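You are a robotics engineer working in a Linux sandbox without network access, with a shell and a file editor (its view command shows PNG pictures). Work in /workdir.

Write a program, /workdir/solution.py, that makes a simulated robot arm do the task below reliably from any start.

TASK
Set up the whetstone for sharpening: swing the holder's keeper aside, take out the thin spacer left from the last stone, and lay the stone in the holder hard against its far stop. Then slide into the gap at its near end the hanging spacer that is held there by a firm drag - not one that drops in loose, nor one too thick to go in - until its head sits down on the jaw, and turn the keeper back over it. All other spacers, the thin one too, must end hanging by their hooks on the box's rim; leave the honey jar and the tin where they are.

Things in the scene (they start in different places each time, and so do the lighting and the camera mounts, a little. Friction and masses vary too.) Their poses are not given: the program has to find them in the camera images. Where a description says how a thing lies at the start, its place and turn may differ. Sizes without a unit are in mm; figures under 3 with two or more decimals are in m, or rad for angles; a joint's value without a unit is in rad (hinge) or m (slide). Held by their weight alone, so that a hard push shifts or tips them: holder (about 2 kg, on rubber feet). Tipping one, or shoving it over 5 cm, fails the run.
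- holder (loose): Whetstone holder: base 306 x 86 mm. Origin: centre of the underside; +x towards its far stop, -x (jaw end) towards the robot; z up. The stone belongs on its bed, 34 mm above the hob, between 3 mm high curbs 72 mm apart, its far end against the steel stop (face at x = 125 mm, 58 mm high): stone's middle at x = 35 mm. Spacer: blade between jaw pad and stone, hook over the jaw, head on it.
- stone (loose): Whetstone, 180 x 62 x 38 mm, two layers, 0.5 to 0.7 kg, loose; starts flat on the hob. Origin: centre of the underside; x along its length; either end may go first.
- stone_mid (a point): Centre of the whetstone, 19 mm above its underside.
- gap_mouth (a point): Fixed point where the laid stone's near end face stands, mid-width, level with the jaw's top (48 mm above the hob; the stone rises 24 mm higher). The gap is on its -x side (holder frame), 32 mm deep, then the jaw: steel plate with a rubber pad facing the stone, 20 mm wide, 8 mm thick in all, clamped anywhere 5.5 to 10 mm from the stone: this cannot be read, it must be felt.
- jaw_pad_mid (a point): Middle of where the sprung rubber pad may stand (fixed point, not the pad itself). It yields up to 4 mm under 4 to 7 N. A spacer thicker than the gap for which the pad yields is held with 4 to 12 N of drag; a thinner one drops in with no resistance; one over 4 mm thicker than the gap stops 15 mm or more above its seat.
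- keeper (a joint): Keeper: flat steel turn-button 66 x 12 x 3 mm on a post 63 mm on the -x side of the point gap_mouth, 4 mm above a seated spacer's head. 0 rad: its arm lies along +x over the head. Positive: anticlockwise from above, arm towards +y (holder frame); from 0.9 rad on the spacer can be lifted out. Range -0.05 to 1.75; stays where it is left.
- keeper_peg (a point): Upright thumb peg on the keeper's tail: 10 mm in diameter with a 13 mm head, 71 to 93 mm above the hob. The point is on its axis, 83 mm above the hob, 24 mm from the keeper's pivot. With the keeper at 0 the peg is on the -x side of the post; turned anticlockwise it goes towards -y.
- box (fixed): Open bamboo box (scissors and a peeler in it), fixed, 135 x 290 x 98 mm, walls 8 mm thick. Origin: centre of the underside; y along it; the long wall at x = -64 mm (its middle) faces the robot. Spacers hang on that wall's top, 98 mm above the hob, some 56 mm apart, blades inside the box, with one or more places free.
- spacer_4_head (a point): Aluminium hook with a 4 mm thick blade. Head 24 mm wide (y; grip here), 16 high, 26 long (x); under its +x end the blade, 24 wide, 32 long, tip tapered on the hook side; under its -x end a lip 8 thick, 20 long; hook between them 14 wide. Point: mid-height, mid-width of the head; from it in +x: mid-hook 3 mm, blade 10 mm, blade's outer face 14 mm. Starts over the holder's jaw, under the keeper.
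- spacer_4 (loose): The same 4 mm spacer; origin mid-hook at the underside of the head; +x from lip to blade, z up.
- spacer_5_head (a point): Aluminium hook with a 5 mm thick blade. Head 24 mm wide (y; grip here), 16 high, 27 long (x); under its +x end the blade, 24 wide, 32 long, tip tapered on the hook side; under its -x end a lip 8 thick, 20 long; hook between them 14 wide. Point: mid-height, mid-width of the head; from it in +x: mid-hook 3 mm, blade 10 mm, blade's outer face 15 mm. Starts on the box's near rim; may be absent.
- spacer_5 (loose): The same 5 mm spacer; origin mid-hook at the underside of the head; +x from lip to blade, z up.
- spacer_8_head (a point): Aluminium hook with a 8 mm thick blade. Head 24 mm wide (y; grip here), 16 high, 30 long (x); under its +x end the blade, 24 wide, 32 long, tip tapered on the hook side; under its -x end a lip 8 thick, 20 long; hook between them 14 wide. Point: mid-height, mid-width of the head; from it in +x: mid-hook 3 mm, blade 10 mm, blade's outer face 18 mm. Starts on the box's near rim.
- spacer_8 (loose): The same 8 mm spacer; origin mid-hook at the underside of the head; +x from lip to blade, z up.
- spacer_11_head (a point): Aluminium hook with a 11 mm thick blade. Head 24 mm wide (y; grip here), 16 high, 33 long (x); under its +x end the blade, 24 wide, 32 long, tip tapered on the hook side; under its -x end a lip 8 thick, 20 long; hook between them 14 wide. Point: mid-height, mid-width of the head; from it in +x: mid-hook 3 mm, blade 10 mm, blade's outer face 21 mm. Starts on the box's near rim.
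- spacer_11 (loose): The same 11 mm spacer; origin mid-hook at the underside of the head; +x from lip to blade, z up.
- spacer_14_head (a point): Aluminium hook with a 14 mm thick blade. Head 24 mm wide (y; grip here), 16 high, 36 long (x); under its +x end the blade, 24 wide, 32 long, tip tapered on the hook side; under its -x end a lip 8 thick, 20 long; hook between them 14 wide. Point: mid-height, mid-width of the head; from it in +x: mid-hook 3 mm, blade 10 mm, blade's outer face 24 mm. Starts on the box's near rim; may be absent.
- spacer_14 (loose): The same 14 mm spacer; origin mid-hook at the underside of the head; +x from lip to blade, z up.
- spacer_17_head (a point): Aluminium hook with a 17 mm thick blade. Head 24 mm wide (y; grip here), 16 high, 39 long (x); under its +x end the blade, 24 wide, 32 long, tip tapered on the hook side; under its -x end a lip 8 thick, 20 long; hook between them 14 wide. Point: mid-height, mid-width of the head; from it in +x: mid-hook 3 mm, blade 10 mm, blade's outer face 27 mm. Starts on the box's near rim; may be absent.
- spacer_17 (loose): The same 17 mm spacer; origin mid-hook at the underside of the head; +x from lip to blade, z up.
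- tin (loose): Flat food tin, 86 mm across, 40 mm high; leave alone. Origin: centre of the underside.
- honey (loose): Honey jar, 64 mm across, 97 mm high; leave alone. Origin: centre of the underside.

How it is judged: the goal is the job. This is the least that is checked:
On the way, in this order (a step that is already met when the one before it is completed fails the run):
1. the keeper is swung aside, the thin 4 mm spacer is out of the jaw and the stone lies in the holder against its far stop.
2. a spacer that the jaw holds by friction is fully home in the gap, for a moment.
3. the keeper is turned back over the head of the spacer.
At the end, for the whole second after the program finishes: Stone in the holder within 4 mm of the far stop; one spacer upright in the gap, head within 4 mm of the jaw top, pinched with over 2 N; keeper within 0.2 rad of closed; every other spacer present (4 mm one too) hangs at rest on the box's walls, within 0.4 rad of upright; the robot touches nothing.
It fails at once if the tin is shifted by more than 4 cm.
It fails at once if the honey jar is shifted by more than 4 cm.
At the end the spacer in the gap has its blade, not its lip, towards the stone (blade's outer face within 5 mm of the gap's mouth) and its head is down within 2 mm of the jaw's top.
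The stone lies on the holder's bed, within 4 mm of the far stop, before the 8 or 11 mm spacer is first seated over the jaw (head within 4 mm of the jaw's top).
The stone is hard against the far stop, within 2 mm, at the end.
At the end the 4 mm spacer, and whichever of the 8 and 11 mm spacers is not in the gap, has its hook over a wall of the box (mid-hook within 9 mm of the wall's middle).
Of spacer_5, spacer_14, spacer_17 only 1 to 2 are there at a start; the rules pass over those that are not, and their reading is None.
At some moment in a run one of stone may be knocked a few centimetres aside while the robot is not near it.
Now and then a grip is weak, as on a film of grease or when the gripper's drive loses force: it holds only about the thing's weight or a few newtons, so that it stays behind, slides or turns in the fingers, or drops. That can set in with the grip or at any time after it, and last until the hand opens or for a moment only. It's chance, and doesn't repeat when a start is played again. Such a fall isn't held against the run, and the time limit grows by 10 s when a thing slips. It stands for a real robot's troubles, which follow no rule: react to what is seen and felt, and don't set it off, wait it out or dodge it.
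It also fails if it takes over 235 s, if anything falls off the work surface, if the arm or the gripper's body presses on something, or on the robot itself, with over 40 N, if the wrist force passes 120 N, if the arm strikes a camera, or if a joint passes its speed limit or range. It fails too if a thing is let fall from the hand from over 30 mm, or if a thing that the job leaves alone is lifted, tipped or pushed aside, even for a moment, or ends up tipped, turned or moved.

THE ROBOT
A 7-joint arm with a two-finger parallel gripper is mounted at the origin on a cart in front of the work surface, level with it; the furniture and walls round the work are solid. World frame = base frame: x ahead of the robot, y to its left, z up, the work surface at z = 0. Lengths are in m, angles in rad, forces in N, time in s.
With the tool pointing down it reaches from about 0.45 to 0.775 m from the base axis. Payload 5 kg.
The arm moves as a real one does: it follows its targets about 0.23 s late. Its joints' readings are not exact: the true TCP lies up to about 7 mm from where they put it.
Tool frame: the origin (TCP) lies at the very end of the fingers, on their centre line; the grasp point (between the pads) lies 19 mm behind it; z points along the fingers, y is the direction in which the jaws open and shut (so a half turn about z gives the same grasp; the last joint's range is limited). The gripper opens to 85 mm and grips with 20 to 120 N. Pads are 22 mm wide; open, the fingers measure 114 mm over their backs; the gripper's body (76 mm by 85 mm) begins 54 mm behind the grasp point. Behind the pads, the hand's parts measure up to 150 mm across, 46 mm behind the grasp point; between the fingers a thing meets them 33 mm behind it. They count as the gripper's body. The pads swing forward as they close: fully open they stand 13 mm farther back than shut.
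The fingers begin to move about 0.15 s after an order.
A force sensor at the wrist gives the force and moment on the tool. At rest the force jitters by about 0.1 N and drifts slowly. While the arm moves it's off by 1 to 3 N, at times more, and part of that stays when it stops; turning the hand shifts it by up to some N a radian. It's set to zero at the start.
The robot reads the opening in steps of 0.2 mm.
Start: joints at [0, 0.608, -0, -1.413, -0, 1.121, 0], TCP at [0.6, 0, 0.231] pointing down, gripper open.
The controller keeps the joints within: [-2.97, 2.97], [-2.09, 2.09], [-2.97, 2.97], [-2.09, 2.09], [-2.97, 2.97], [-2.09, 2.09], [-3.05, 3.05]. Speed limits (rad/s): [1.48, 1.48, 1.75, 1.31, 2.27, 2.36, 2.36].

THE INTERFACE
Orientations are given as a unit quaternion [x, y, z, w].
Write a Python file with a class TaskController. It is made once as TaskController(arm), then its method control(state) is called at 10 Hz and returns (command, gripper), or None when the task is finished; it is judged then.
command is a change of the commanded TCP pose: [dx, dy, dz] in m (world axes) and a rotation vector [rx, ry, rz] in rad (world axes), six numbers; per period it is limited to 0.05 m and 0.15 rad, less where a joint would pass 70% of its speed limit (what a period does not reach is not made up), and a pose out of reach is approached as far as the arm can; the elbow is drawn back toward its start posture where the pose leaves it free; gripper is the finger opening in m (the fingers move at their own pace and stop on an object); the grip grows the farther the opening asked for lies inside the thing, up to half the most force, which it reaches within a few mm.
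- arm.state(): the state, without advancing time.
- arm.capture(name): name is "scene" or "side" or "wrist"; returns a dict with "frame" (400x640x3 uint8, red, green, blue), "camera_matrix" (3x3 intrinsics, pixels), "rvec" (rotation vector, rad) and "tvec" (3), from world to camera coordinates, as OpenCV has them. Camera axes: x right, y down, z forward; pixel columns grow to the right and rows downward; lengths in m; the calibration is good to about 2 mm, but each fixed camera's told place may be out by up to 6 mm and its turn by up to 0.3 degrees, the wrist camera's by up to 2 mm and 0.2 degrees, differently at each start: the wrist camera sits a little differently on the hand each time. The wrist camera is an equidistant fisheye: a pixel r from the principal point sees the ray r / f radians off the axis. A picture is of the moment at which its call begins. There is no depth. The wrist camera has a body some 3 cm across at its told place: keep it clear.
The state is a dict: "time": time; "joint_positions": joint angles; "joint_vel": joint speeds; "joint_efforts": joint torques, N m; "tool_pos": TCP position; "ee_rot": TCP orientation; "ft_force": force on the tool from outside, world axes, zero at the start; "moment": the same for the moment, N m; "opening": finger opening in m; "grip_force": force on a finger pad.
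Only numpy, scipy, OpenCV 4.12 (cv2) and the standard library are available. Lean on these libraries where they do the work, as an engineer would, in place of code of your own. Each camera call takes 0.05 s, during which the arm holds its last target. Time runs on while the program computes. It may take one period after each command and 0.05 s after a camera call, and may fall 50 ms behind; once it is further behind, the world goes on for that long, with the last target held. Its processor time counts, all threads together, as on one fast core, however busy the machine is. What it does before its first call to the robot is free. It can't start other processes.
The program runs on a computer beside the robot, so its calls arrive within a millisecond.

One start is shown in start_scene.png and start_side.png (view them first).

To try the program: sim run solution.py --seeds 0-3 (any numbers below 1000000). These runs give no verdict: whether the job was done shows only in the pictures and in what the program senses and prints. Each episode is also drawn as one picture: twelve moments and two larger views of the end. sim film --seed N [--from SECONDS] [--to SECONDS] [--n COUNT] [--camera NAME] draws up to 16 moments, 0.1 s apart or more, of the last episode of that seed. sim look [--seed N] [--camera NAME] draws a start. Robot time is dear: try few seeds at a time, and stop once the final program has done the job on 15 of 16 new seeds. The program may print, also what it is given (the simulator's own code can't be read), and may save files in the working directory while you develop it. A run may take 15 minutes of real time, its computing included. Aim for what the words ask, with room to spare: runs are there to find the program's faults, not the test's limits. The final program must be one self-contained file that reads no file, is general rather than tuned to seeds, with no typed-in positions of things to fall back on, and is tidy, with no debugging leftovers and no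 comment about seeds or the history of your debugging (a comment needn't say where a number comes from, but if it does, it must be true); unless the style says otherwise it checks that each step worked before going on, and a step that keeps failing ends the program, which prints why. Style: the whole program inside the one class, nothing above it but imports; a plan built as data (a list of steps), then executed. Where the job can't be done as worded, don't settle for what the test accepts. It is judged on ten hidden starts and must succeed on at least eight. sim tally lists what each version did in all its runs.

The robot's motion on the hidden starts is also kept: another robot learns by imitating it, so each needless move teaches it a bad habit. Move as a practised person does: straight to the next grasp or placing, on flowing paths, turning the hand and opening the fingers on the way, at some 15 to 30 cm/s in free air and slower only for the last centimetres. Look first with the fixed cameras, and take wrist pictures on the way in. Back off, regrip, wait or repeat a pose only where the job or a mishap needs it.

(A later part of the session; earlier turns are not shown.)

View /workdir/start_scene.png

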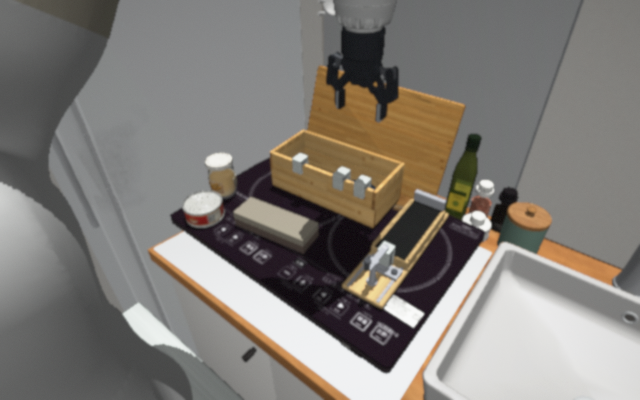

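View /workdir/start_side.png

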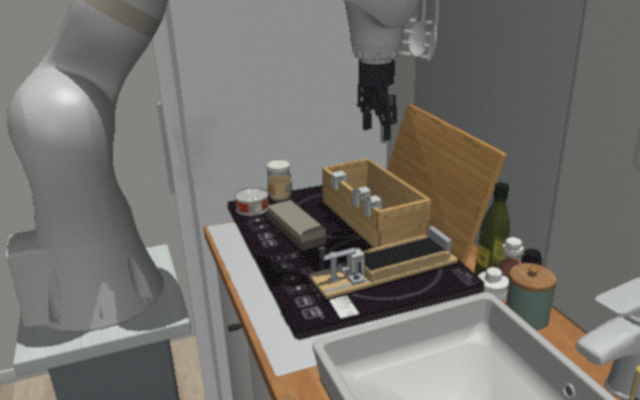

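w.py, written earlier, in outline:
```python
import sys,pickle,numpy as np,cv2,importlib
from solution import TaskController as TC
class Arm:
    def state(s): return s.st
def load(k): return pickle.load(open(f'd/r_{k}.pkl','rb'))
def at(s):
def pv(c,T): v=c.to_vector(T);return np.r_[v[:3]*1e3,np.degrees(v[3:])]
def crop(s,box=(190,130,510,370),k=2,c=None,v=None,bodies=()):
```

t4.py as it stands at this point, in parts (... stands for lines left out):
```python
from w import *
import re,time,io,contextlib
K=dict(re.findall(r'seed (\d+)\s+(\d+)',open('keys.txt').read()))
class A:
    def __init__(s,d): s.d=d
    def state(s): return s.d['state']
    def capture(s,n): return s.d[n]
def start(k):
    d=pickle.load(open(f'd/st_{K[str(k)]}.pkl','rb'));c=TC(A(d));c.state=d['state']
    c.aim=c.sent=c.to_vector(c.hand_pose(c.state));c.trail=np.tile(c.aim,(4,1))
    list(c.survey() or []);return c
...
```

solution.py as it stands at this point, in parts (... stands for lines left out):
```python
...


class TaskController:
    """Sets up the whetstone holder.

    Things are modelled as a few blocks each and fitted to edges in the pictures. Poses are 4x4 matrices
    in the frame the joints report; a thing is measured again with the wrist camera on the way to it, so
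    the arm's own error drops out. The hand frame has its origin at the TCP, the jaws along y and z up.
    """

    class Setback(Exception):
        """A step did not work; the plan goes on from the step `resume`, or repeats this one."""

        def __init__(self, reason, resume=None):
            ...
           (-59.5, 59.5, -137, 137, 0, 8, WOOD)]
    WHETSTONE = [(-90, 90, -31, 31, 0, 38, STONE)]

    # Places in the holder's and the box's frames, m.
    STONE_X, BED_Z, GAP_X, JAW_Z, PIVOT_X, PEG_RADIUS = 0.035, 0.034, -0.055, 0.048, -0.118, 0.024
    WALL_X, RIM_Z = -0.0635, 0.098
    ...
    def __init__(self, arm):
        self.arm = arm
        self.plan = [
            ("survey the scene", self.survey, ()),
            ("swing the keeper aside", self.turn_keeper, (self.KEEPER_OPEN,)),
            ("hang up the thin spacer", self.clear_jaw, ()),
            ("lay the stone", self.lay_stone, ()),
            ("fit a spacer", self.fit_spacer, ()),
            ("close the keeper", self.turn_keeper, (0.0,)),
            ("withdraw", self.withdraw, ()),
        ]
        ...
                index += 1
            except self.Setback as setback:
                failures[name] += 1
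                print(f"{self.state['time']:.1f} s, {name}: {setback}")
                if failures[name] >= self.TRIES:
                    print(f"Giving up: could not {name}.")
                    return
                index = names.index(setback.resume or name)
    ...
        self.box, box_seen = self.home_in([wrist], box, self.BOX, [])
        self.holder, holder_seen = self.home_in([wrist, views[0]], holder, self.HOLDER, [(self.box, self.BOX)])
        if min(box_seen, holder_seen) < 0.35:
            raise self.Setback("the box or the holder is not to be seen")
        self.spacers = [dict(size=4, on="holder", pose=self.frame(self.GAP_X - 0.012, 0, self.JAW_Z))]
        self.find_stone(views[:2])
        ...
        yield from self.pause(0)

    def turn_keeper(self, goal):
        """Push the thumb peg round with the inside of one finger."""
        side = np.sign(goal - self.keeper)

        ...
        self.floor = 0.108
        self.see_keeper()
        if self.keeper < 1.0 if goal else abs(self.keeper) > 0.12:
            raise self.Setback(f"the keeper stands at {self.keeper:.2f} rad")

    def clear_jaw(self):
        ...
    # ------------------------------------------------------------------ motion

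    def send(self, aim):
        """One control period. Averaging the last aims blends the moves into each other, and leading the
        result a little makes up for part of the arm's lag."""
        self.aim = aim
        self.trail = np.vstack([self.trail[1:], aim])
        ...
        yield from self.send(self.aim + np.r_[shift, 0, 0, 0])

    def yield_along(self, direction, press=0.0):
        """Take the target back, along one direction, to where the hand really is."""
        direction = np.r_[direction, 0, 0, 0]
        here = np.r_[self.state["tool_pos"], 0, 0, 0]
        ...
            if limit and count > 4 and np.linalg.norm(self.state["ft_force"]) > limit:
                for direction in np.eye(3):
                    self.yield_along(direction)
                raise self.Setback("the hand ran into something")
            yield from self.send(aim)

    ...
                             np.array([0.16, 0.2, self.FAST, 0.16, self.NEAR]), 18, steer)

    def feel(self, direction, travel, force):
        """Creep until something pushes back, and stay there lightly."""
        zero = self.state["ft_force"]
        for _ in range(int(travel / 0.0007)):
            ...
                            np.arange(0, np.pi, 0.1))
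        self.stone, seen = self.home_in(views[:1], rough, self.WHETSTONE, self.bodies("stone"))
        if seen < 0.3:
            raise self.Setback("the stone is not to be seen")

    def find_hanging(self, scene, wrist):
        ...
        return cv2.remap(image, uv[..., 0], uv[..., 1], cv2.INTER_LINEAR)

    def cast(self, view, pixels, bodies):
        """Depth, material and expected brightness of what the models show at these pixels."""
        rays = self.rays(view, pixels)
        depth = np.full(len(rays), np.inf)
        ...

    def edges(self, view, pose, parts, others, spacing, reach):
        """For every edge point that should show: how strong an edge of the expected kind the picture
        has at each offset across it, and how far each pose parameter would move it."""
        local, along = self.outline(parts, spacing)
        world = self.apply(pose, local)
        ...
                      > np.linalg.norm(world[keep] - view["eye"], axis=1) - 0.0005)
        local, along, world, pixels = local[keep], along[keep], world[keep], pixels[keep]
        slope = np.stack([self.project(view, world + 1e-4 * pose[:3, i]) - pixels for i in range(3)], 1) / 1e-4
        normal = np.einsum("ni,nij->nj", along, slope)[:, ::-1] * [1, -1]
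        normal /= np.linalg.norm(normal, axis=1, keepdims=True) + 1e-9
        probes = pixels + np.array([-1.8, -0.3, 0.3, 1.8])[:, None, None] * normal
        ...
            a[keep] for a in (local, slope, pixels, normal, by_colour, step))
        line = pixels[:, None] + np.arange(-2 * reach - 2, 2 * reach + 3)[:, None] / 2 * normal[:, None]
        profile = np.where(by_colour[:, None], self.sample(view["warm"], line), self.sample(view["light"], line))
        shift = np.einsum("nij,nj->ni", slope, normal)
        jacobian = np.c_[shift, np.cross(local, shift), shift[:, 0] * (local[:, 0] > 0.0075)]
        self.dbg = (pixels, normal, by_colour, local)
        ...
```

```bash
cd /workdir; cp solution.py v1.py; cat > solution.py <<'E'
from itertools import combinations, permutations, product
from types import SimpleNamespace

import cv2
import numpy as np
from scipy.ndimage import gaussian_filter1d
from scipy.signal import find_peaks
from scipy.spatial.transform import Rotation
from scipy.stats import norm, qmc


class TaskController:
    """Sets up the whetstone holder.

    Things are modelled as a few blocks each and fitted to edges in the pictures. Poses are 4x4 matrices
    in the frame the joints report; a thing is measured again with the wrist camera on the way to it, so
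    most of the arm's own error drops out. The hand frame has its origin at the TCP, x towards the wrist
    camera, the jaws along y and z up. Steps and moves are generators that yield one command per period.
    """

    class Setback(Exception):
        """A step did not work; the plan goes on from the step `resume`, or repeats this one."""

        def __init__(self, reason, resume=None):
            super().__init__(reason)
            self.resume = resume

    # Blocks: x, y and z limits in mm, and what they look like. OPAQUE ones only hide what is behind them.
    DARK, WOOD, METAL, STONE, OPAQUE = range(5)
    ALBEDO = np.array([0.15, 0.75, 0.9, 0.75, 0.15])
    WARMTH = np.array([0.0, 1.0, 0.0, 0.3, 0.0])
    HOLDER = [(-155, 151, -43, 43, 5, 13, WOOD), (-53, 125, -40, 40, 13, 33.9, WOOD),
              (-53, 125, -32.5, 32.5, 33, 34, DARK), (125, 137, -34.5, 34.5, 13, 58, METAL),
              (-48, 120, 36, 40, 33.9, 37, WOOD), (-48, 120, -40, -36, 33.9, 37, WOOD)]
    FITTINGS = [(-89, -62, -35, 35, 13, 18, METAL), (-71, -63, -10, 10, 18, 48, METAL),
                (-123, -113, -5, 5, 13, 67, METAL)]
    KEEPER = [(-24, 46, -6, 6, 68, 71, METAL), (-8, 8, -8, 8, 67, 74, OPAQUE), (-31, -17, -7, 7, 67, 93, OPAQUE)]
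    BOX = [(-67.5, -59.5, -145, 145, 0, 98, WOOD), (59.5, 67.5, -145, 145, 0, 98, WOOD),
           (-59.5, 59.5, -145, -137, 0, 98, WOOD), (-59.5, 59.5, 137, 145, 0, 98, WOOD),
           (-59.5, 59.5, -137, 137, 0, 8, WOOD)]
    WHETSTONE = [(-90, 90, -31, 31, 0, 38, STONE)]
    TIN = [(-44, 44, -22, 22, 0, 40, OPAQUE), (-22, 22, -44, 44, 0, 40, OPAQUE), (-36, 36, -36, 36, 0, 40, OPAQUE)]

    # Places in the holder's and the box's frames, m.
    STONE_X, BED_Z, GAP_X, JAW_Z, PIVOT_X, PEG_RADIUS = 0.035, 0.034, -0.055, 0.048, -0.118, 0.024
    WALL_X, RIM_Z = -0.0635, 0.098
    KEEPER_OPEN = 1.3

    # The part of the work surface that is searched, and the trial offsets with which a fit starts.
    AREA, CELL = (0.28, 0.86, -0.36, 0.42), 0.005
    SCATTER = np.vstack([np.zeros(7), norm.ppf(qmc.Halton(7, scramble=False).random(600)[1:])])

    FAST, MEDIUM, SLOW, TURN_RATE, RADIAL_SPEED = 0.25, 0.16, 0.09, 1.0, 0.18
    LEAD = 0.8
    NARROW, WIDE = 0.038, 0.073
    TRIES = 5

    def __init__(self, arm):
        self.arm = arm
        self.plan = [
            ("survey the scene", self.survey, ()),
            ("swing the keeper aside", self.turn_keeper, (self.KEEPER_OPEN,)),
            ("hang up the spacer from the jaw", self.clear_away, ()),
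            ("lay the stone", self.lay_stone, ()),
            ("fit a spacer", self.fit_spacer, ()),
            ("close the keeper", self.turn_keeper, (0.0,)),
            ("check the result", self.finish, ()),
        ]
        self.state = self.aim = self.trail = self.sent = None
        self.opening = 0.085
        self.floor = 0.0            # the TCP rises to this height before it next moves sideways
        self.camera_shift = 0.0     # sideways error of the wrist camera, as seen on things in the hand
        self.casts = {}             # the light's colour, per camera
        self.holder = self.box = self.tin = self.held = None
        self.keeper = 0.0
        self.stone = SimpleNamespace(name="stone", parts=self.WHETSTONE, width=0.062, on=None, pose=None)
        self.spacers = []
        self.script = self.execute()

    def control(self, state):
        self.state = state
        return next(self.script, None)

    def execute(self):
        self.aim = self.sent = self.to_vector(self.hand_pose(self.state))
        self.trail = np.tile(self.aim, (4, 1))
        names = [name for name, _, _ in self.plan]
        failures = dict.fromkeys(names, 0)
        index = 0
        while index < len(self.plan):
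            name, action, arguments = self.plan[index]
            try:
                yield from action(*arguments) or ()
                index += 1
            except self.Setback as setback:
                failures[name] += 1
                print(f"{self.state['time']:.1f} s, {name}: {setback}")
                if failures[name] >= self.TRIES:
                    print(f"Giving up: could not {name}.")
                    return
                index = names.index(setback.resume or name)

    # ------------------------------------------------------------------ steps

    def survey(self):
        views = [self.look(name) for name in ("scene", "side", "wrist")]
        self.find_fixtures(views)
        self.spacers = [self.new_spacer(4, "holder", self.frame(self.GAP_X - 0.012, 0, self.JAW_Z))]
        self.find_stone(views)
        self.find_tin(views[:2])
        self.find_hanging(views[0], views[2])

    def turn_keeper(self, goal):
        """Push the thumb peg round with the inside of one finger."""
        start = self.keeper
        side = np.sign(goal - start)
        if self.keeper_is_at(goal):
            return

        def beside_peg(angle, z, slack):
            peg = self.holder @ self.frame(self.PIVOT_X, 0, z, angle) @ self.frame(-self.PEG_RADIUS, 0, 0, -angle / 2)
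            offset = -side * (self.NARROW / 2 - 0.0055 - slack) - self.camera_shift
            return self.within_reach(peg @ self.frame(0, offset))

        yield from self.reach(lambda: beside_peg(start, 0.081, 0.006), 0.028, self.watch_holder, 0.112, self.NARROW)
        yield from self.pause(1)
        self.floor = 0.104
        yield from self.move([beside_peg(angle, 0.081, 0.0) for angle in np.linspace(start, goal, 7)], 0.04, 25)
        yield from self.pause(2)
        self.keeper = goal
        yield from self.move([beside_peg(goal, 0.086, 0.003), beside_peg(goal, 0.106, 0.004)], self.SLOW)
        self.see_keeper(self.look("wrist"), start)
        if not self.keeper_is_at(goal):
            raise self.Setback(f"the keeper stands at {self.keeper:.2f} rad")

    def clear_away(self, but=None):
        """Hang every spacer on the box that is not there yet, the one in the hand first."""
        for spacer in sorted(self.spacers, key=lambda s: s is not self.held):
            if spacer.on != "box" and spacer is not but:
                yield from self.pick_spacer(spacer)
                yield from self.hang(spacer)

    def lay_stone(self):
        yield from self.clear_away()
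        if not self.held:
            yield from self.pick_stone()

        def over_bed():
            return self.carry_pose(self.holder @ self.frame(self.STONE_X - 0.0025, 0, self.BED_Z + 0.0025))

        yield from self.reach(over_bed, 0.045, self.watch_holder, 0.135)
        yield from self.pause(3)
        self.floor = 0.09
        yield from self.feel(self.holder[:3, 0], 0.009, 2.0)
        yield from self.feel(-self.holder[:3, 2], 0.009, 3.0)
        yield from self.release("holder", 0.070, 0.02)
        view = self.look("wrist")
        self.watch_holder(view)
        if not self.stone_is_home(view):
            raise self.Setback("the stone is not against the stop")

    def fit_spacer(self):
        """Feel for the right spacer, from the 8 mm one on: after a loose one a thicker, after a jam a thinner."""
        while True:
            thinnest = max([s.size for s in self.spacers if s.verdict == "loose"], default=4)
            thickest = min([s.size for s in self.spacers if s.verdict == "thick"], default=np.inf)
            untried = [s for s in self.spacers if thinnest < s.size < thickest and s.size < 17]
            if not untried:
                for spacer in self.spacers:
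                    spacer.verdict = None
                raise self.Setback("the jaw holds none of the spacers")
            spacer = min(untried, key=lambda s: (s.on == "box", abs(s.size - 8.5)))
            yield from self.clear_away(but=spacer)
            yield from self.pick_spacer(spacer)
            spacer.verdict = yield from self.try_in_gap(spacer)
            if spacer.verdict == "held":
                return

    def finish(self):
        yield from self.move([self.shifted(self.to_pose(self.aim), 0.02)], self.SLOW)
        view = self.look("wrist")
        self.watch_holder(view)
        if not self.stone_is_home(view):
            raise self.Setback("the stone has left its place", "swing the keeper aside")
        yield from self.pause(3)

    # ------------------------------------------------------------------ handling

    def pick_stone(self):
        stone = self.stone
        scene = self.look("scene")
        if stone.on is None or self.home_in(scene, [self.where(stone)], stone.parts, self.bodies(stone))[1] < 0.55:
            self.find_stone([scene, self.look("side"), self.look("wrist")])
        pose = self.where(stone)
        if pose[:3, 0] @ self.frame(yaw=self.aim[3] / 2)[:3, 0] < 0:
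            pose = pose @ self.frame(yaw=np.pi)
        self.put(stone, "hob", pose)
        roll, along, room = self.plan_stone_grasp()
        misses = []

        def watch(view):
            self.watch_box(view)
            misses.append(not self.see(view, stone, [0.004, 0.004, 0.001, 0, 0, 0.02, 0], 10))
            if misses[-2:] == [True, True]:
                stone.on = None
                self.halt()
                raise self.Setback("the stone is not where it was")

        yield from self.reach(lambda: self.stone_grasp(roll, along), 0.09 if room < 0.025 else 0.06, watch, 0.118,
                              self.WIDE + 0.02 * abs(roll))
        self.floor = 0.115
        if roll:
            yield from self.draw_stone_clear(roll, along)
        yield from self.grip(stone, 0.012)

    def stone_grasp(self, roll, along, aside=0.0):
        """Hand pose round the stone, `along` from its middle, leaning over its long side by `roll`."""
        lift = max(0.047 * np.sin(abs(roll)) - 0.006, 0.0)
        lean = self.to_pose([along, aside - self.camera_shift, 0.022 + lift, 0, 0, roll])
        return self.within_reach(self.where(self.stone) @ lean @ self.frame(z=-0.019))

    def plan_stone_grasp(self):
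        """The plainest grasp that leaves the hand room beside the box and the other things."""
        choices = sorted(product((0, -0.15, 0.15, -0.3, 0.3), (0, -0.012, 0.012, -0.025, 0.025)),
                         key=lambda choice: abs(choice[0]) + abs(choice[1]))
        rooms = [self.room(self.stone_grasp(*choice), self.WIDE + 0.02 * abs(choice[0]), self.stone)
                 for choice in choices]
        best = np.argmax(np.minimum(rooms, 0.007))
        if rooms[best] < 0.002:
            self.stone.on = None
            raise self.Setback("there is no room for the hand at the stone")
        return *choices[best], rooms[best]

    def draw_stone_clear(self, roll, along):
        """With the open, leaning hand, draw the stone away from the wall until the hand can stand upright."""
        shifts = -np.sign(roll) * np.arange(0.004, 0.05, 0.003)
        rooms = [self.room(self.stone_grasp(0, along, shift), self.opening, self.stone) for shift in shifts]
        shift = shifts[np.argmax(np.minimum(rooms, 0.007))]
        yield from self.pause(2)
        yield from self.move([self.stone_grasp(roll, along, shift), self.stone_grasp(0, along, shift)], 0.05, 25)
        self.stone.pose = self.stone.pose @ self.frame(0, shift)

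    def pick_spacer(self, spacer):
        if spacer is self.held:
            return
        if spacer.on is None:
            yield from self.find_spacer(spacer)
        on_box = spacer.on == "box"
        sightings = []

        def watch(view):
            (self.watch_box if on_box else self.watch_holder)(view)
            sightings.append(self.see(view, spacer, [0.002, 0.0015, 0, 0, 0, 0.01, 0], 7))

        def grasp():
            return self.where(spacer) @ self.frame(-0.003, -self.camera_shift, 0.0042)

        yield from self.reach(grasp, 0.028, watch, 0.135 if on_box else 0.104, self.NARROW)
        self.floor = self.aim[2] + 0.045
        yield from self.grip(spacer, 0.003)

    def hang(self, spacer):
        taken = np.array([s.pose[1, 3] for s in self.spacers if s.on == "box"])
        places = np.arange(-0.114, 0.1145, 0.001)
        room = np.abs(places[:, None] - taken).min(1)
        place = self.frame(self.WALL_X, places[np.argmax(np.minimum(room, 0.051) - 0.01 * places)], self.RIM_Z)
        yield from self.reach(lambda: self.carry_pose(self.shifted(self.box @ place, 0.0015)), 0.045,
                              self.watch_box, 0.16)
        yield from self.pause(2)
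        self.floor = 0.125
        yield from self.release("box", self.NARROW, 0.02)
        spacer.pose = place
        seen = self.see(self.look("wrist"), spacer, [0.002, 0.002, 0, 0, 0.05, 0.02, 0], 8)
        if not seen or abs(spacer.pose[0, 3] - self.WALL_X) > 0.006:
            spacer.on = None
            raise self.Setback(f"the {spacer.name} does not hang on the rim")

    def try_in_gap(self, spacer):
        """Slide the blade down the stone's end. Returns "loose" or "thick" with the spacer still in the
        hand, or "held" with it seated and let go."""
        seat = self.frame(self.GAP_X - 0.007 - spacer.size / 1000, 0, self.JAW_Z)
        home = []

        def watch(view):
            self.watch_holder(view)
            home.append(self.stone_is_home(view))

        yield from self.reach(lambda: self.carry_pose(self.holder @ seat @ self.frame(-0.002, 0, 0.046)), 0.026,
                              watch, 0.16)
        self.floor = self.aim[2] + 0.016
        if not any(home[-3:]):
            raise self.Setback("the stone has left its place", "lay the stone")
        grasped = spacer.pose
        verdict, drag = yield from self.slide_down(spacer)
        self.watch_held(self.look("wrist"))
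        slipped = np.linalg.norm((spacer.pose - grasped)[:3, 3]) > 0.003
        print("gap", spacer.size, verdict, drag, slipped, self.height_over_jaw(spacer))
        if verdict in ("loose", "thick") and not slipped:
            return verdict
        self.floor = 0.095
        yield from self.release("holder", self.NARROW, 0.02)
        spacer.pose = self.frame(*seat[:2, 3], max(spacer.pose[2, 3], self.JAW_Z))
        self.see(self.look("wrist"), spacer, [0.0005, 0.001, 0.004 if slipped else 0.001, 0, 0.01, 0.01, 0], 10)
        if verdict != "held" or slipped or spacer.pose[2, 3] > self.JAW_Z + 0.004:
            raise self.Setback(f"the {spacer.name} slipped in the fingers or is not home")
        return verdict

    def slide_down(self, spacer):
        """Find the stone's face on the way down, then follow it without side force and judge the drag."""
        ahead, up = self.holder[:3, 0], self.holder[:3, 2]
        unloaded, drags, crept, touched = [], [], 0.0, False
        while True:
            height = self.height_over_jaw(spacer)
            if height > 0.05 or len(unloaded) < 2:
                unloaded.append(self.state["ft_force"])
            force = self.state["ft_force"] - np.mean(unloaded[-4:], 0)
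            if 0.003 < height < 0.009:
                drags.append(force @ up)
            drag = np.median(drags) if drags else 0.0
            if height < 0.005 and drag < 2.2:
                self.yield_along(up)
                return "loose", drag
            if force @ up > (drag + 6 if height < 0.004 else 24) or height < -0.004:
                self.yield_along(up, 0.0003)
                return ("held" if abs(height) < 0.004 else "thick" if 0.012 < height < 0.031 else "unsure"), drag
            sideways = np.clip(force @ ahead * 0.00003, -0.0004, 0.0004) if touched else 0.0007
            if not touched:
                crept += sideways
                if force @ ahead < -1.2 or crept > 0.0075:
                    touched, sideways = True, 0.0
                    self.yield_along(ahead)
            to_go = height + self.aim[2] - self.state["tool_pos"][2] - (0.003 if touched else 0.035)
            yield from self.nudge(ahead * sideways - up * np.clip(to_go / 2, 0.0005 * touched, 0.003))

    def height_over_jaw(self, spacer):
        return (np.linalg.inv(self.holder) @ self.where(spacer))[2, 3] - self.JAW_Z

    def grip(self, thing, squeeze):
        yield from self.pause(2)
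        self.opening = thing.width - squeeze
        for _ in range(10):
            yield from self.pause(1)
            if self.state["grip_force"] > 10 and self.state["opening"] < thing.width + 0.002:
                break
        if abs(self.state["opening"] - thing.width) > 0.003 or self.state["grip_force"] < 10:
            self.opening = thing.width + 0.012
            yield from self.pause(3)
            raise self.Setback(f"the fingers have no firm hold on the {thing.name}")
        self.held = thing
        thing.last = thing.on, thing.pose
        self.put(thing, "hand", self.where(thing))
        thing.pose[1, 3] = self.camera_shift

    def release(self, on, opening, rise):
        thing, self.held, self.opening = self.held, None, opening
        self.put(thing, on, self.where(thing))
        for _ in range(10):
            yield from self.pause(1)
            if self.state["opening"] > thing.width + 0.002:
                break
        yield from self.move([self.to_pose(self.aim) @ self.frame(z=rise)], 0.12)

    def check_hold(self):
        """The fingers close up when the thing between them is gone."""
        thing = self.held
        if thing and self.state["opening"] < thing.width - 0.0025 and self.state["grip_force"] < 5:
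            thing.pose, thing.on, self.held = self.where(thing), None, None
            self.halt()
            self.opening = thing.width + 0.014
            yield from self.pause(5)
            raise self.Setback(f"the {thing.name} slipped out of the fingers")

    def carry_pose(self, place):
        """The hand pose that brings the held thing to `place`."""
        return place @ np.linalg.inv(self.held.pose)

    def room(self, hand, opening, target):
        """How far the hand stays from everything but `target` if it comes straight down to this pose."""
        half, tip = opening * 500, self.setback(opening) * 1000
        corners = [(11, half + 8, tip), (9, half + 15, tip + 5), (10, half + 17, tip + 32), (12, half + 32.5, tip + 45),
                   (12, half + 32.5, tip + 57), (9, 69, 105), (38, 43, 96)]
        points = [(x * sx, y * sy, z) for x, y, z in corners for sx in (-1, 0, 1) for sy in (-1, 1)]
        points = self.apply(hand, np.array(points + [(80 + x, 15 + y, 128) for x in (-15, 15) for y in (-15, 15)]) / 1000)
        least = np.inf
        for pose, parts in self.bodies(target):
            limits = np.array(parts)[:, None, :6] / 1000
            local = self.apply(np.linalg.inv(pose), points)
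            outside = np.maximum(np.maximum(limits[..., 0:4:2] - local[:, :2], local[:, :2] - limits[..., 1:4:2]), 0)
            least = min(least, np.maximum(np.linalg.norm(outside, axis=-1), local[:, 2] - limits[..., 5]).min())
        return least

    # ------------------------------------------------------------------ motion

    def send(self, aim):
        """One control period. Averaging the last aims blends the moves into each other, and leading the
        result a little makes up for part of the arm's lag."""
        self.aim = aim
        self.trail = np.vstack([self.trail[1:], aim])
        target = self.trail[1:].mean(0) + self.LEAD * (self.trail[-1] - self.trail[0]) / 3
        step = target - self.sent
        target = self.sent + step / max(1, np.linalg.norm(step[:3]) / 0.04, np.linalg.norm(step[3:]) / 0.135)
        turn = Rotation.from_euler("ZYX", target[3:]) * Rotation.from_euler("ZYX", self.sent[3:]).inv()
        command = np.r_[target[:3] - self.sent[:3], turn.as_rotvec()]
        self.sent = target
        yield command, self.opening
        yield from self.check_hold()

    def pause(self, periods):
        for _ in range(periods):
            yield from self.send(self.aim)

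    def nudge(self, shift):
        yield from self.send(self.aim + np.r_[shift, 0, 0, 0])

    def yield_along(self, direction, extra=0.0):
        """Take the target back, along one direction, to where the hand really is."""
        direction = np.r_[direction, 0, 0, 0]
        here = np.r_[self.state["tool_pos"], 0, 0, 0]
        self.trail = self.trail + np.outer((here - self.trail) @ direction + extra, direction)
        self.aim = self.trail[-1]

    def halt(self):
        self.aim = self.sent
        self.trail = np.tile(self.aim, (4, 1))

    def move(self, poses, speeds, limit=None, steer=None):
        """Flow through the poses; stop if the force passes `limit`. steer(periods left, legs done), if
        given, returns a correction to the path."""
        points = np.array([self.aim, *map(self.to_vector, poses)])
        legs = np.diff(points, axis=0)
        radial = np.abs(np.diff(np.hypot(points[:, 0], points[:, 1])))
        times = np.cumsum(np.r_[0, np.max([np.linalg.norm(legs[:, :3], axis=1) / speeds, radial / self.RADIAL_SPEED,
                                           np.linalg.norm(legs[:, 3:], axis=1) / self.TURN_RATE], 0) + 1e-6])
        periods = int(np.ceil(times[-1] / 0.1))
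        for count in range(1, periods + 1):
            now = times[-1] * count / periods
            aim = np.array([np.interp(now, times, axis) for axis in points.T])
            if steer:
                aim += steer(periods - count, np.interp(now, times, np.arange(len(times))))
            if limit and count > 4 and np.linalg.norm(self.state["ft_force"]) > limit:
                for direction in np.eye(3):
                    self.yield_along(direction)
                self.floor = self.aim[2] + 0.04
                raise self.Setback("the hand ran into something")
            yield from self.send(aim)

    def reach(self, goal, drop, watch, ceiling, opening=None):
        """Rise clear, arch over at no less than `ceiling` and come in along the fingers for the last `drop`
        to goal(), which is kept up to date by showing wrist pictures to watch() on the way."""
        end = self.to_vector(goal())
        first, last = self.aim.copy(), self.to_vector(goal() @ self.frame(z=drop))
        first[2] = max(first[2], self.floor)
        arch = first + np.outer([0.08, 0.92], last - first)
        if np.linalg.norm((last - first)[:2]) > 0.03:
            arch[:, 2] = np.maximum(arch[:, 2], ceiling)
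        elif first[2] < last[2]:
            first[2] = arch[:, 2] = last[2]
        correction = np.zeros(6)

        def steer(left, leg):
            if opening and (leg > 1.5 or opening < self.opening and leg > 1):
                self.opening = opening
            if left % 3 == 0 and leg > 1:
                watch(self.look("wrist"))
                correction[:] = self.to_vector(goal()) - end
            return correction * np.clip(leg - 2, 0, 1)

        self.floor = last[2]
        yield from self.move([self.to_pose(v) for v in (first, *arch, last, end)],
                             np.array([self.MEDIUM, 0.2, self.FAST, self.MEDIUM, self.SLOW]), 20, steer)

    def feel(self, direction, travel, force):
        """Creep until something pushes back, and stay there lightly."""
        zero = self.state["ft_force"]
        for _ in range(int(travel / 0.0007)):
            yield from self.nudge(direction * 0.0007)
            if (zero - self.state["ft_force"]) @ direction > force:
                self.yield_along(direction)
                yield from self.pause(1)
                return

    def within_reach(self, pose):
        """Tilt the hand about its tip, wrist outwards, where upright it would be too close to the base."""
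        radius = np.hypot(*pose[:2, 3])
        lean = np.arcsin(max(0.422 - radius, 0.0) / 0.3) / radius
        leaned = pose.copy()
        leaned[:3, :3] = Rotation.from_rotvec([-pose[1, 3] * lean, pose[0, 3] * lean, 0]).as_matrix() @ pose[:3, :3]
        return leaned

    # ------------------------------------------------------------------ keeping track of things

    def new_spacer(self, size, on, pose):
        spacer = SimpleNamespace(width=0.024, on=on, pose=pose, verdict=None, readings=[])
        self.resize(spacer, size)
        return spacer

    def resize(self, spacer, size):
        spacer.size, spacer.name, outer = size, f"{size:.0f} mm spacer", 7 + size
        spacer.parts = [(-15, outer, -12, 12, 0, 16, self.METAL), (-15, -7, -12, 12, -20, 0, self.METAL),
                        (7, outer, -12, 12, -22, 0, self.METAL), (7 + size / 2, outer, -12, 12, -32, -22, self.METAL)]

    def support(self, on):
        if on == "hand":
            return self.hand_pose(self.state)
        return {"box": self.box, "holder": self.holder}.get(on, np.eye(4))

    def where(self, thing):
        return self.support(thing.on) @ thing.pose

    def put(self, thing, on, pose):
        """Note that a thing, whose pose in the world is given, now goes with `on`."""
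        thing.on, thing.pose = on, np.linalg.inv(self.support(on)) @ pose

    def bodies(self, *skip):
        """All that is known to stand somewhere, as (pose, blocks), but for the things or blocks given."""
        fixtures = [(self.box, self.BOX), (self.holder, self.HOLDER), (self.holder, self.FITTINGS),
                    (self.holder @ self.frame(self.PIVOT_X, yaw=self.keeper), self.KEEPER), (self.tin, self.TIN)]
        return ([(pose, parts) for pose, parts in fixtures if pose is not None and all(parts is not s for s in skip)]
                + [(self.where(t), t.parts) for t in (self.stone, *self.spacers)
                   if t.on and all(t is not s for s in skip)])

    def home_in(self, view, guesses, parts, others):
        """Fit an upright thing from rough guesses; returns the best pose and the share of its edges found."""
        rough = [self.fit(view, pose, parts, others, [0.006, 0.006, 0, 0, 0, 0.04, 0], 0.015, 10) for pose in guesses]
        best = max(rough, key=lambda result: result.seen)
        best = self.fit(view, best.pose, parts, others, [0.002, 0.002, 0.002 * view.fisheye, 0, 0, 0.01, 0], 0.008, 4)
        return best.pose, best.seen

    def find_fixtures(self, views):
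        wrist, yaws = views[2], np.arange(-0.6, 0.61, 0.05)
        wood = [self.likeness(view, self.WOOD) for view in views]
        walls = np.min([self.plan_view(views[i], wood[i], z) for i in (0, 1) for z in (0.01, 0.09)], 0)
        guesses = self.search((walls + self.plan_view(wrist, wood[2], self.RIM_Z)) / 2, yaws, 8,
                              [(-90, 80, -165, 165, -1), (-67, 67, -145, 145, 1), (-50, 50, -125, 125, 0)])
        self.box, box_seen = self.home_in(wrist, guesses, self.BOX, [])
        lit = np.mean([self.plan_view(view, np.maximum(image, self.ramp(view.light, 62, 82)), self.BED_Z)
                       for view, image in zip(views, wood)], 0)
        guesses = self.search(lit, yaws, 4, [
            (-150, 140, -30, 30, 2), (-50, 120, -40, 40, 3), (-90, -65, -30, 30, 4), (-50, 120, -30, 30, -1),
            (-160, 120, 60, 70, -1), (-160, 120, -75, -62, -1), (-190, -170, -45, 45, -1)])
        holder, holder_seen = self.home_in(views[0], guesses, self.HOLDER, [(self.box, self.BOX)])
        self.holder, _ = self.home_in(wrist, [holder], self.HOLDER, [(self.box, self.BOX)])
        print("fix", box_seen, holder_seen, _)
        if min(box_seen, holder_seen) < 0.4:
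            raise self.Setback("the box or the holder is not to be seen")

    def find_stone(self, views):
        stone = self.stone
        stone.on = None
        beige = [self.likeness(view, self.STONE) for view in views]
        top, below = (np.min([self.plan_view(view, image, z) for view, image in zip(views[:2], beige)], 0)
                      for z in (0.037, 0.022))
        evidence = (top + np.minimum(top, below) + self.plan_view(views[2], beige[2], 0.037)) / 3
        guesses = self.search(evidence, np.arange(0, np.pi, 0.1), 5, [(-105, 105, -46, 46, -1), (-90, 90, -31, 31, 1)])
        pose, seen = self.home_in(views[0], guesses, stone.parts, self.bodies())
        print("stone", seen)
        if seen < 0.3:
            raise self.Setback("the stone is not to be seen")
        self.put(stone, "hob", pose)
        self.see(views[2], stone, [0.005, 0.005, 0, 0, 0, 0.02, 0], 12)

    def find_tin(self, views):
        """The tin is the one round, light thing of its size that stands free on the dark hob."""
        solid = np.min([self.plan_view(view, self.ramp(view.rgb[..., 0], 70, 90), z)
                        for view in views for z in (0.01, 0.038)], 0)
        lid = np.min([self.plan_view(view, self.likeness(view, self.METAL), 0.04) for view in views], 0)
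        self.tin = self.search(solid * (1 + lid) / 2, [0], 1, [(-70, 70, -70, 70, -1), (-48, 48, -48, 48, 0),
                                                               (-41, 41, -20, 20, 1), (-20, 20, -41, 41, 1),
                                                               (-31, 31, -31, 31, 1)])[0]

    def find_hanging(self, scene, wrist):
        places = np.arange(-0.135, 0.135, 0.002)
        top = np.stack(np.meshgrid(np.linspace(-0.011, 0.008, 4), np.linspace(-0.01, 0.01, 5), [0.016]), -1)
        points = top.reshape(-1, 3) + [self.WALL_X, 0, self.RIM_Z] + places[:, None, None] * [0, 1, 0]
        metal = sum(self.sample(self.likeness(view, self.METAL), self.project(view, self.apply(box, points))).mean(1)
                    for view, box in ((wrist, self.box), (scene, self.home_in(scene, [self.box], self.BOX, [])[0])))
        peaks = find_peaks(gaussian_filter1d(metal / 2, 2), height=0.5, distance=18)[0]
        if not 2 <= len(peaks) <= 5:
            raise self.Setback("the spacers on the box are not to be made out")
        self.spacers += [self.new_spacer(11, "box", self.frame(self.WALL_X, places[i], self.RIM_Z)) for i in peaks]
        for spacer in self.spacers[1:]:
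            result = self.fit(wrist, self.where(spacer), spacer.parts, self.bodies(spacer),
                              [0.0015, 0.003, 0, 0, 0, 0.02, 0.003], 0.002, 8)
            self.put(spacer, "box", result.pose)
            self.resize(spacer, np.clip(11 + result.thicker * 1000, 4, 18))
        self.gauge(wrist)

    def gauge(self, view):
        """Measure the hanging spacers' blades, and name them from all readings so far: each size is there
        once at most, and 8 and 11 always."""
        spacers = self.spacers[1:]
        for spacer in spacers:
            if spacer.on == "box":
                result = self.fit(view, self.where(spacer), spacer.parts, self.bodies(spacer),
                                  [0.0012, 0.001, 0, 0, 0, 0.01, 0.002], 0.003, 7)
                if result.seen > 0.6:
                    self.put(spacer, "box", result.pose)
                spacer.readings.append((spacer.size + result.thicker * 1000, result.seen ** 2 / result.variance))
        costs = [{size: sum(weight * min(abs(value - size), 3) for value, weight in spacer.readings)
                  for size in (5, 8, 11, 14, 17)} for spacer in spacers]
        orders = [order for others in combinations((5, 14, 17), len(spacers) - 2)
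                  for order in permutations((8, 11, *others))]
        for spacer, size in zip(spacers, min(orders, key=lambda order: sum(map(dict.get, costs, order)))):
            self.resize(spacer, size)

    def find_spacer(self, spacer):
        """Look for a spacer that got away: it may have stayed behind, or have fallen where it was going."""
        view = self.look("wrist")
        spacer.on, spacer.pose = spacer.last
        if not self.see(view, spacer, [0.002, 0.002, 0.003, 0, 0.05, 0.02, 0], 10, 0.6):
            spacer.on = None
            raise self.Setback(f"the {spacer.name} is not to be seen")
        yield from self.pause(0)

    def see(self, view, thing, sigma, reach, least=0.4):
        """Update a thing's pose from a picture, if it is seen about where it should be."""
        result = self.fit(view, self.where(thing), thing.parts, self.bodies(thing), sigma, thing.width / 12, reach)
        if result.seen > least:
            self.put(thing, thing.on, result.pose)
        return result.seen > least

    def watch_holder(self, view):
        self.watch_held(view)
        result = self.fit(view, self.holder, self.HOLDER, self.bodies(self.HOLDER),
                          [0.002, 0.002, 0.001, 0, 0, 0.008, 0], 0.008, 6)
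        if result.seen > 0.4:
            self.holder = result.pose

    def watch_box(self, view):
        self.watch_held(view)
        result = self.fit(view, self.box, self.BOX, self.bodies(self.BOX), [0.002, 0.002, 0.001, 0, 0, 0.008, 0], 0.012, 6)
        if result.seen > 0.4:
            self.box = result.pose
            if self.stone.on != "holder":
                self.gauge(view)

    def watch_held(self, view):
        """Follow the held thing if it slides or turns between the fingers."""
        thing = self.held
        if not thing:
            return
        pose, others = self.where(thing), self.bodies(thing)
        pivot = self.apply(np.linalg.inv(thing.pose), [0, 0, 0.012])
        still = self.fit(view, pose, thing.parts, others, [0.0004, 0.001, 0.0004, 0, 0.006, 0.006, 0],
                         thing.width / 12, 4, pivot)
        if still.seen > 0.7:
            seen_at = (np.linalg.inv(self.support("hand")) @ still.pose)[1, 3]
            self.camera_shift = thing.pose[1, 3] = (self.camera_shift + seen_at) / 2
        if still.seen > 0.85:
            return
        best = still
        for pitch in (0, -0.15, 0.15, -0.35, 0.35) if still.seen < 0.5 else (0,):
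            turned = pose @ self.to_pose([*pivot, 0, pitch, 0]) @ self.frame(*-pivot)
            result = self.fit(view, turned, thing.parts, others, [0.0006, 0.0005, 0.004, 0, 0.06, 0.006, 0],
                              thing.width / 12, 12, pivot)
            if result.seen > best.seen + 0.1 * bool(pitch):
                best = result
        if best.seen > max(0.65, still.seen + 0.15):
            print("slid", self.state["time"], still.seen, best.seen, self.to_vector(np.linalg.inv(pose) @ best.pose))
            self.put(thing, "hand", best.pose)

    def stone_is_home(self, view):
        if not self.see(view, self.stone, [0.002, 0.002, 0.001, 0.01, 0.01, 0.01, 0], 8):
            return False
        x, y, z, *turns = self.to_vector(np.linalg.inv(self.holder) @ self.where(self.stone))
        self.P.append((self.state["time"], ("home", np.array([x, y, z, *turns]) * 1000)))
        return (abs(x - self.STONE_X) < 0.0017 and abs(y) < 0.0055 and abs(z - self.BED_Z) < 0.003
                and np.all(np.abs(turns) < [0.05, 0.02, 0.04]))

    def see_keeper(self, view, start):
        """Read the keeper's angle: near where it should be, or failing that anywhere along its way."""
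        pivot, others = self.holder @ self.frame(self.PIVOT_X), self.bodies(self.KEEPER)
        results = [self.fit(view, pivot @ self.frame(yaw=angle), self.KEEPER, others,
                            [0.0007, 0.0007, 0, 0, 0, 0.08, 0], 0.002, 9) for angle in np.linspace(self.keeper, start, 7)]
        best = max(results, key=lambda result: result.seen + 0.15 * (result is results[0]))
        self.keeper = self.heading(np.linalg.inv(pivot) @ best.pose)
        print("keeper", self.keeper, best.seen)

    def keeper_is_at(self, goal):
        return self.keeper > 1.05 if goal else abs(self.keeper) < 0.12

    # ------------------------------------------------------------------ pictures

    def look(self, name):
        self.state = self.arm.state()
        return self.make_view(name, self.arm.capture(name), self.state)

    def make_view(self, name, shot, state):
        rgb = shot["frame"].astype(np.float32)
        if name not in self.casts:
            pixels = rgb[::4, ::4].reshape(-1, 3)
            grey = pixels[(pixels.min(1) > 70) & (np.ptp(pixels, axis=1) < 0.2 * pixels.mean(1))]
            self.casts[name] = np.median(grey / grey.mean(1, keepdims=True), 0) if len(grey) else np.float32(1)
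        rgb /= self.casts[name]
        half, tip = state["opening"] * 500, self.setback(state["opening"]) * 1000
        hand = [(-38, 38, -45, 45, 96, 300, self.OPAQUE)]
        for side, (x, inner, outer, low, high) in product((-1, 1), (
                (12, half, half + 9, tip - 1, tip + 40), (9, half, half + 17, tip + 4, tip + 40),
                (15, half, half + 25, tip + 40, 100), (19, half * 0.7, 75, tip + 55, 100))):
            hand.append((-x, x, *sorted((side * inner, side * outer)), low, high, self.OPAQUE))
        turn, matrix = cv2.Rodrigues(np.asarray(shot["rvec"], float))[0], shot["camera_matrix"]
        return SimpleNamespace(fisheye=name == "wrist", turn=turn, eye=-turn.T @ np.ravel(shot["tvec"]),
                               focal=matrix[0, 0], centre=matrix[:2, 2], hand=(self.hand_pose(state), hand), rgb=rgb,
                               light=cv2.transform(rgb, np.full((1, 3), 1 / 3)), warm=rgb[..., 0] - rgb[..., 2])

    @staticmethod
    def project(view, points):
        p = (points - view.eye) @ view.turn.T
        if view.fisheye:
            r = np.maximum(np.hypot(p[..., 0], p[..., 1]), 1e-9)
            scale = np.arctan2(r, p[..., 2]) / r
        else:
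            scale = 1 / p[..., 2]
        return p[..., :2] * (view.focal * scale)[..., None] + view.centre

    @staticmethod
    def rays(view, pixels):
        m = (pixels - view.centre) / view.focal
        r = np.maximum(np.linalg.norm(m, axis=-1, keepdims=True), 1e-9)
        angle = r if view.fisheye else np.arctan(r)
        return np.concatenate([m / r * np.sin(angle), np.cos(angle)], -1) @ view.turn

    @staticmethod
    def sample(image, pixels):
        uv = pixels.astype(np.float32)
        return cv2.remap(image, uv[..., 0], uv[..., 1], cv2.INTER_LINEAR)

    def likeness(self, view, material):
        """How much each pixel looks like the material, 0 to 1, in light or in shadow."""
        tint = view.warm / (3 * view.light + 30)
        if material == self.WOOD:
            return self.ramp(tint, 0.09, 0.14)
        if material == self.METAL:
            return self.ramp(tint, 0.06, 0.03) * self.ramp(view.light, 55, 75)
        yellow = (view.rgb[..., 1] - view.rgb[..., 2]) / (3 * view.light + 30)
        return self.ramp(tint, 0.14, 0.10) * self.ramp(yellow, 0.010, 0.022) * self.ramp(view.light, 50, 70)

    def plan_view(self, view, image, z):
        """The picture laid onto the level plane at height z."""
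        x0, x1, y0, y1 = self.AREA
        x, y = np.mgrid[x0:x1:self.CELL, y0:y1:self.CELL]
        return self.sample(image, self.project(view, np.stack([x, y, np.full(x.shape, z)], -1)))

    def search(self, evidence, yaws, count, patches):
        """The best few places and turns in a plan view for a pattern of weighted rectangles (mm)."""
        n = int(max(np.hypot(max(map(abs, p[:2])), max(map(abs, p[2:4]))) for p in patches) / 1000 / self.CELL) + 1
        u, v = np.mgrid[-n:n + 1, -n:n + 1] * self.CELL * 1000
        pattern = np.zeros(u.shape, np.float32)
        for x0, x1, y0, y1, weight in patches:
            pattern[(u >= x0) & (u <= x1) & (v >= y0) & (v <= y1)] = weight
        pattern /= np.where(pattern > 0, pattern[pattern > 0].sum(), -pattern[pattern < 0].sum())
        padded = np.pad(evidence.astype(np.float32), n)
        turned = [cv2.warpAffine(pattern, cv2.getRotationMatrix2D((n, n), np.degrees(yaw), 1), u.shape) for yaw in yaws]
        scores = np.array([cv2.matchTemplate(padded, template, cv2.TM_CCORR) for template in turned])
        poses = []
        for _ in range(count):
            k, i, j = np.unravel_index(scores.argmax(), scores.shape)
            poses.append(self.frame(self.AREA[0] + i * self.CELL, self.AREA[2] + j * self.CELL, 0, yaws[k]))
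            scores[:, max(i - 2, 0):i + 3, max(j - 2, 0):j + 3] = -1
        return poses

    def cast(self, view, pixels, bodies):
        """Depth, material and expected brightness of what the models show at these pixels."""
        rays = self.rays(view, pixels)
        depth, material, facing = np.full(len(rays), np.inf), np.zeros(len(rays), int), np.ones(len(rays))
        for pose, parts in bodies:
            parts = np.array(parts, float)
            eye = (view.eye - pose[:3, 3]) @ pose[:3, :3]
            inverse = 1 / ((rays @ pose[:3, :3]).T[:, None, :] + 1e-12)
            a = (parts[:, 0:6:2] / 1000 - eye).T[..., None] * inverse
            b = (parts[:, 1:6:2] / 1000 - eye).T[..., None] * inverse
            enter = np.minimum(a, b)
            near = enter.max(0)
            near[(near > np.maximum(a, b).min(0)) | (near < 0)] = np.inf
            hit = np.flatnonzero(near.min(0) < depth)
            part = near[:, hit].argmin(0)
            depth[hit], material[hit] = near[part, hit], parts[part, 6]
            facing[hit] = np.abs(pose[2, enter[:, part, hit].argmax(0)])
        return depth, material, self.ALBEDO[material] * (0.55 + 0.45 * facing)

    @staticmethod
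    def outline(parts, spacing):
        """Points along the edges of the blocks, with the edges' directions."""
        points, along = [], []
        for part, axis in product(parts, range(3)):
            grid = list(np.reshape(part[:6], (3, 2)) / 1000)
            low, high = grid[axis] + [0.0015, -0.0015]
            if high - low >= 0.003:
                grid[axis] = np.linspace(low, high, int((high - low) / spacing) + 2)
                points.append(np.stack(np.meshgrid(*grid), -1).reshape(-1, 3))
                along.append(np.tile(np.eye(3)[axis], (len(points[-1]), 1)))
        return np.vstack(points), np.vstack(along)

    def edges(self, view, pose, parts, others, spacing, reach, pivot):
        """For every edge point that should show: how strong an edge of the expected kind the picture has
        at each half pixel across it, and how many pixels each of the fit's parameters would move it."""
        local, along = self.outline(parts, spacing)
        world = self.apply(pose, local)
        pixels = self.project(view, world)
        bodies = [(pose, parts), view.hand, *others]
        keep = np.all((pixels > reach + 2) & (pixels < np.array(view.light.shape[::-1]) - reach - 3), 1)
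        keep[keep] = self.cast(view, pixels[keep], bodies)[0] > np.linalg.norm(world[keep] - view.eye, axis=1) - 0.0005
        local, along, world, pixels = local[keep], along[keep], world[keep], pixels[keep]
        slope = np.stack([self.project(view, world + 1e-4 * pose[:3, i]) - pixels for i in range(3)], 1) / 1e-4
        normal = np.einsum("ni,nij->nj", along, slope)[:, ::-1] * [1, -1]
        normal /= np.linalg.norm(normal, axis=1, keepdims=True) + 1e-9

        # What lies on either side decides whether to look for a step in colour or in brightness.
        probes = pixels + np.array([-1.8, -0.3, 0.3, 1.8])[:, None, None] * normal
        _, material, shade = (a.reshape(4, -1) for a in self.cast(view, probes.reshape(-1, 2), bodies))
        warmth, brightness = self.WARMTH[material] * 4, np.log(shade) * 2
        by_colour = np.abs(warmth[2] - warmth[1]) > np.minimum(np.abs(brightness[2] - brightness[1]) - 0.5, 2).clip(0)
        expected = np.where(by_colour, warmth, brightness)
        step = expected[2] - expected[1]
        keep = ((np.abs(step) > 0.8) & (np.abs(expected[3] - expected[0] - step) < 0.4)
                & np.all(material != self.OPAQUE, 0))
        if not keep.any():
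            return [], []
        local, slope, pixels, normal, by_colour, step = (
            a[keep] for a in (local, slope, pixels, normal, by_colour, step))
        line = pixels[:, None] + np.arange(-2 * reach - 2, 2 * reach + 3)[:, None] / 2 * normal[:, None]
        profile = np.where(by_colour[:, None], self.sample(view.warm, line), self.sample(view.light, line))
        shift = np.einsum("nij,nj->ni", slope, normal)
        jacobian = np.c_[shift, np.cross(local - pivot, shift), shift[:, 0] * (local[:, 0] > 0.0075)]
        return (profile[:, 4:] - profile[:, :-4]) * np.sign(step)[:, None], jacobian

    def fit(self, view, pose, parts, others, sigma, spacing, reach, pivot=np.zeros(3)):
        """Move a model by up to `reach` pixels onto the edges in a picture. sigma is the doubt in its x, y
        and z, in its turns about them through `pivot`, and in a spacer's thickness."""
        sigma = np.array(sigma, float) + 1e-7
        response, jacobian = self.edges(view, pose, parts, others, spacing, reach, pivot)
        if len(response) < 12:
            return SimpleNamespace(pose=pose, seen=0.0, thicker=0.0, variance=1.0)
        rows, last, scaled = np.arange(len(response)), response.shape[1] - 1, jacobian * sigma

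        # First the trial offset that meets the most edges, then robust least squares on the edges near it.
        merit = (response.clip(0) / (response.clip(0) + 25)).astype(np.float32)
        merit[:, [0, -1]] = 0
        best = np.zeros(7)
        for spread in (1.0, 0.5, 0.25):
            trials = best + spread * self.SCATTER
            column = np.clip(trials @ (2 * scaled.T) + last / 2 + 0.5, 0, last).astype(np.int32)
            best = trials[np.argmax(merit[rows, column].mean(1) - 0.004 * (trials ** 2).sum(1))]
        for window in (4, 3, 2):
            centre = np.rint(2 * scaled @ best + last / 2).astype(int)
            near = np.clip(centre[:, None] + np.arange(-window, window + 1), 1, last - 1)
            peak = near[rows, response[rows[:, None], near].argmax(1)]
            left, top, right = (response[rows, peak + i] for i in (-1, 0, 1))
            offset = (peak - last / 2 + 0.5 * (right - left) / np.maximum(2 * top - left - right, 1e-3)) / 2
            trust = self.ramp(top, 5, 17) * (top >= np.maximum(left, right))
            for _ in range(3):
                weight = 0.7 * trust / (1 + ((offset - scaled @ best) / 0.5) ** 2)
                information = scaled.T @ (scaled * weight[:, None]) + np.eye(7)
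                best = np.linalg.solve(information, scaled.T @ (weight * offset))
        change, move = best * sigma, self.frame(*(pivot + best[:3] * sigma[:3]))
        move[:3, :3] = Rotation.from_rotvec(change[3:6]).as_matrix()
        return SimpleNamespace(pose=pose @ move @ self.frame(*-pivot), thicker=change[6],
                               seen=np.mean(trust * (np.abs(offset - scaled @ best) < 1.0)),
                               variance=np.linalg.inv(information)[6, 6])

    # ------------------------------------------------------------------ geometry

    @staticmethod
    def frame(x=0.0, y=0.0, z=0.0, yaw=0.0):
        c, s = np.cos(yaw), np.sin(yaw)
        return np.array([[c, -s, 0, x], [s, c, 0, y], [0, 0, 1, z], [0, 0, 0, 1.0]])

    @staticmethod
    def to_vector(pose):
        """x, y, z, yaw, pitch, roll."""
        return np.r_[pose[:3, 3], Rotation.from_matrix(pose[:3, :3]).as_euler("ZYX")]

    @staticmethod
    def to_pose(vector):
        pose = np.eye(4)
        pose[:3, :3], pose[:3, 3] = Rotation.from_euler("ZYX", vector[3:]).as_matrix(), vector[:3]
        return pose

    @staticmethod
    def hand_pose(state):
        pose = np.eye(4)
        pose[:3, :3], pose[:3, 3] = Rotation.from_quat(state["ee_rot"]).as_matrix() * [1, -1, -1], state["tool_pos"]
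        return pose

    def shifted(self, pose, height):
        return self.frame(z=height) @ pose

    @staticmethod
    def apply(pose, points):
        return np.asarray(points) @ pose[:3, :3].T + pose[:3, 3]

    @staticmethod
    def heading(pose):
        return np.arctan2(pose[1, 0], pose[0, 0])

    @staticmethod
    def setback(opening):
        """How far the fingertips stand behind the TCP at this opening."""
        return 0.013 * (max(opening - 0.009, 0.0) / 0.076) ** 2

    @staticmethod
    def ramp(values, low, high):
        return np.clip((values - low) / (high - low), 0, 1)
E
cat > t4.py <<'E'
from w import *
import re,time,io,contextlib
K=dict(re.findall(r'seed (\d+)\s+(\d+)',open('keys.txt').read()))
class A:
    def __init__(s,d): s.d=d
    def state(s): return s.d['state']
    def capture(s,n): return s.d[n]
def start(k):
    d=pickle.load(open(f'd/st_{K[str(k)]}.pkl','rb'));c=TC(A(d));c.state=d['state']
    c.aim=c.sent=c.to_vector(c.hand_pose(c.state));c.trail=np.tile(c.aim,(4,1))
    c.survey();return c
if __name__=='__main__':
  for k in K:
    t=time.time()
    try:
        with contextlib.redirect_stdout(io.StringIO()) as o: c=start(k)
    except TC.Setback as e: print(k,'FAIL',repr(e),o.getvalue());continue
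    t=time.time()-t
    print(k,'B',pv(c,c.box)[[0,1,2,3]],'H',pv(c,c.holder)[[0,1,2,3]],'S',pv(c,c.stone.pose)[[0,1,3]],'T',pv(c,c.tin)[:2],[s.size for s in c.spacers[1:]],np.array([s.readings[0][0] for s in c.spacers[1:]]),[round(float(x),2) for x in re.findall(r'\d\.\d+',o.getvalue())],np.array(c.plan_stone_grasp())*1000,round(t,1))
E
OMP_NUM_THREADS=1 python3 t4.py
```

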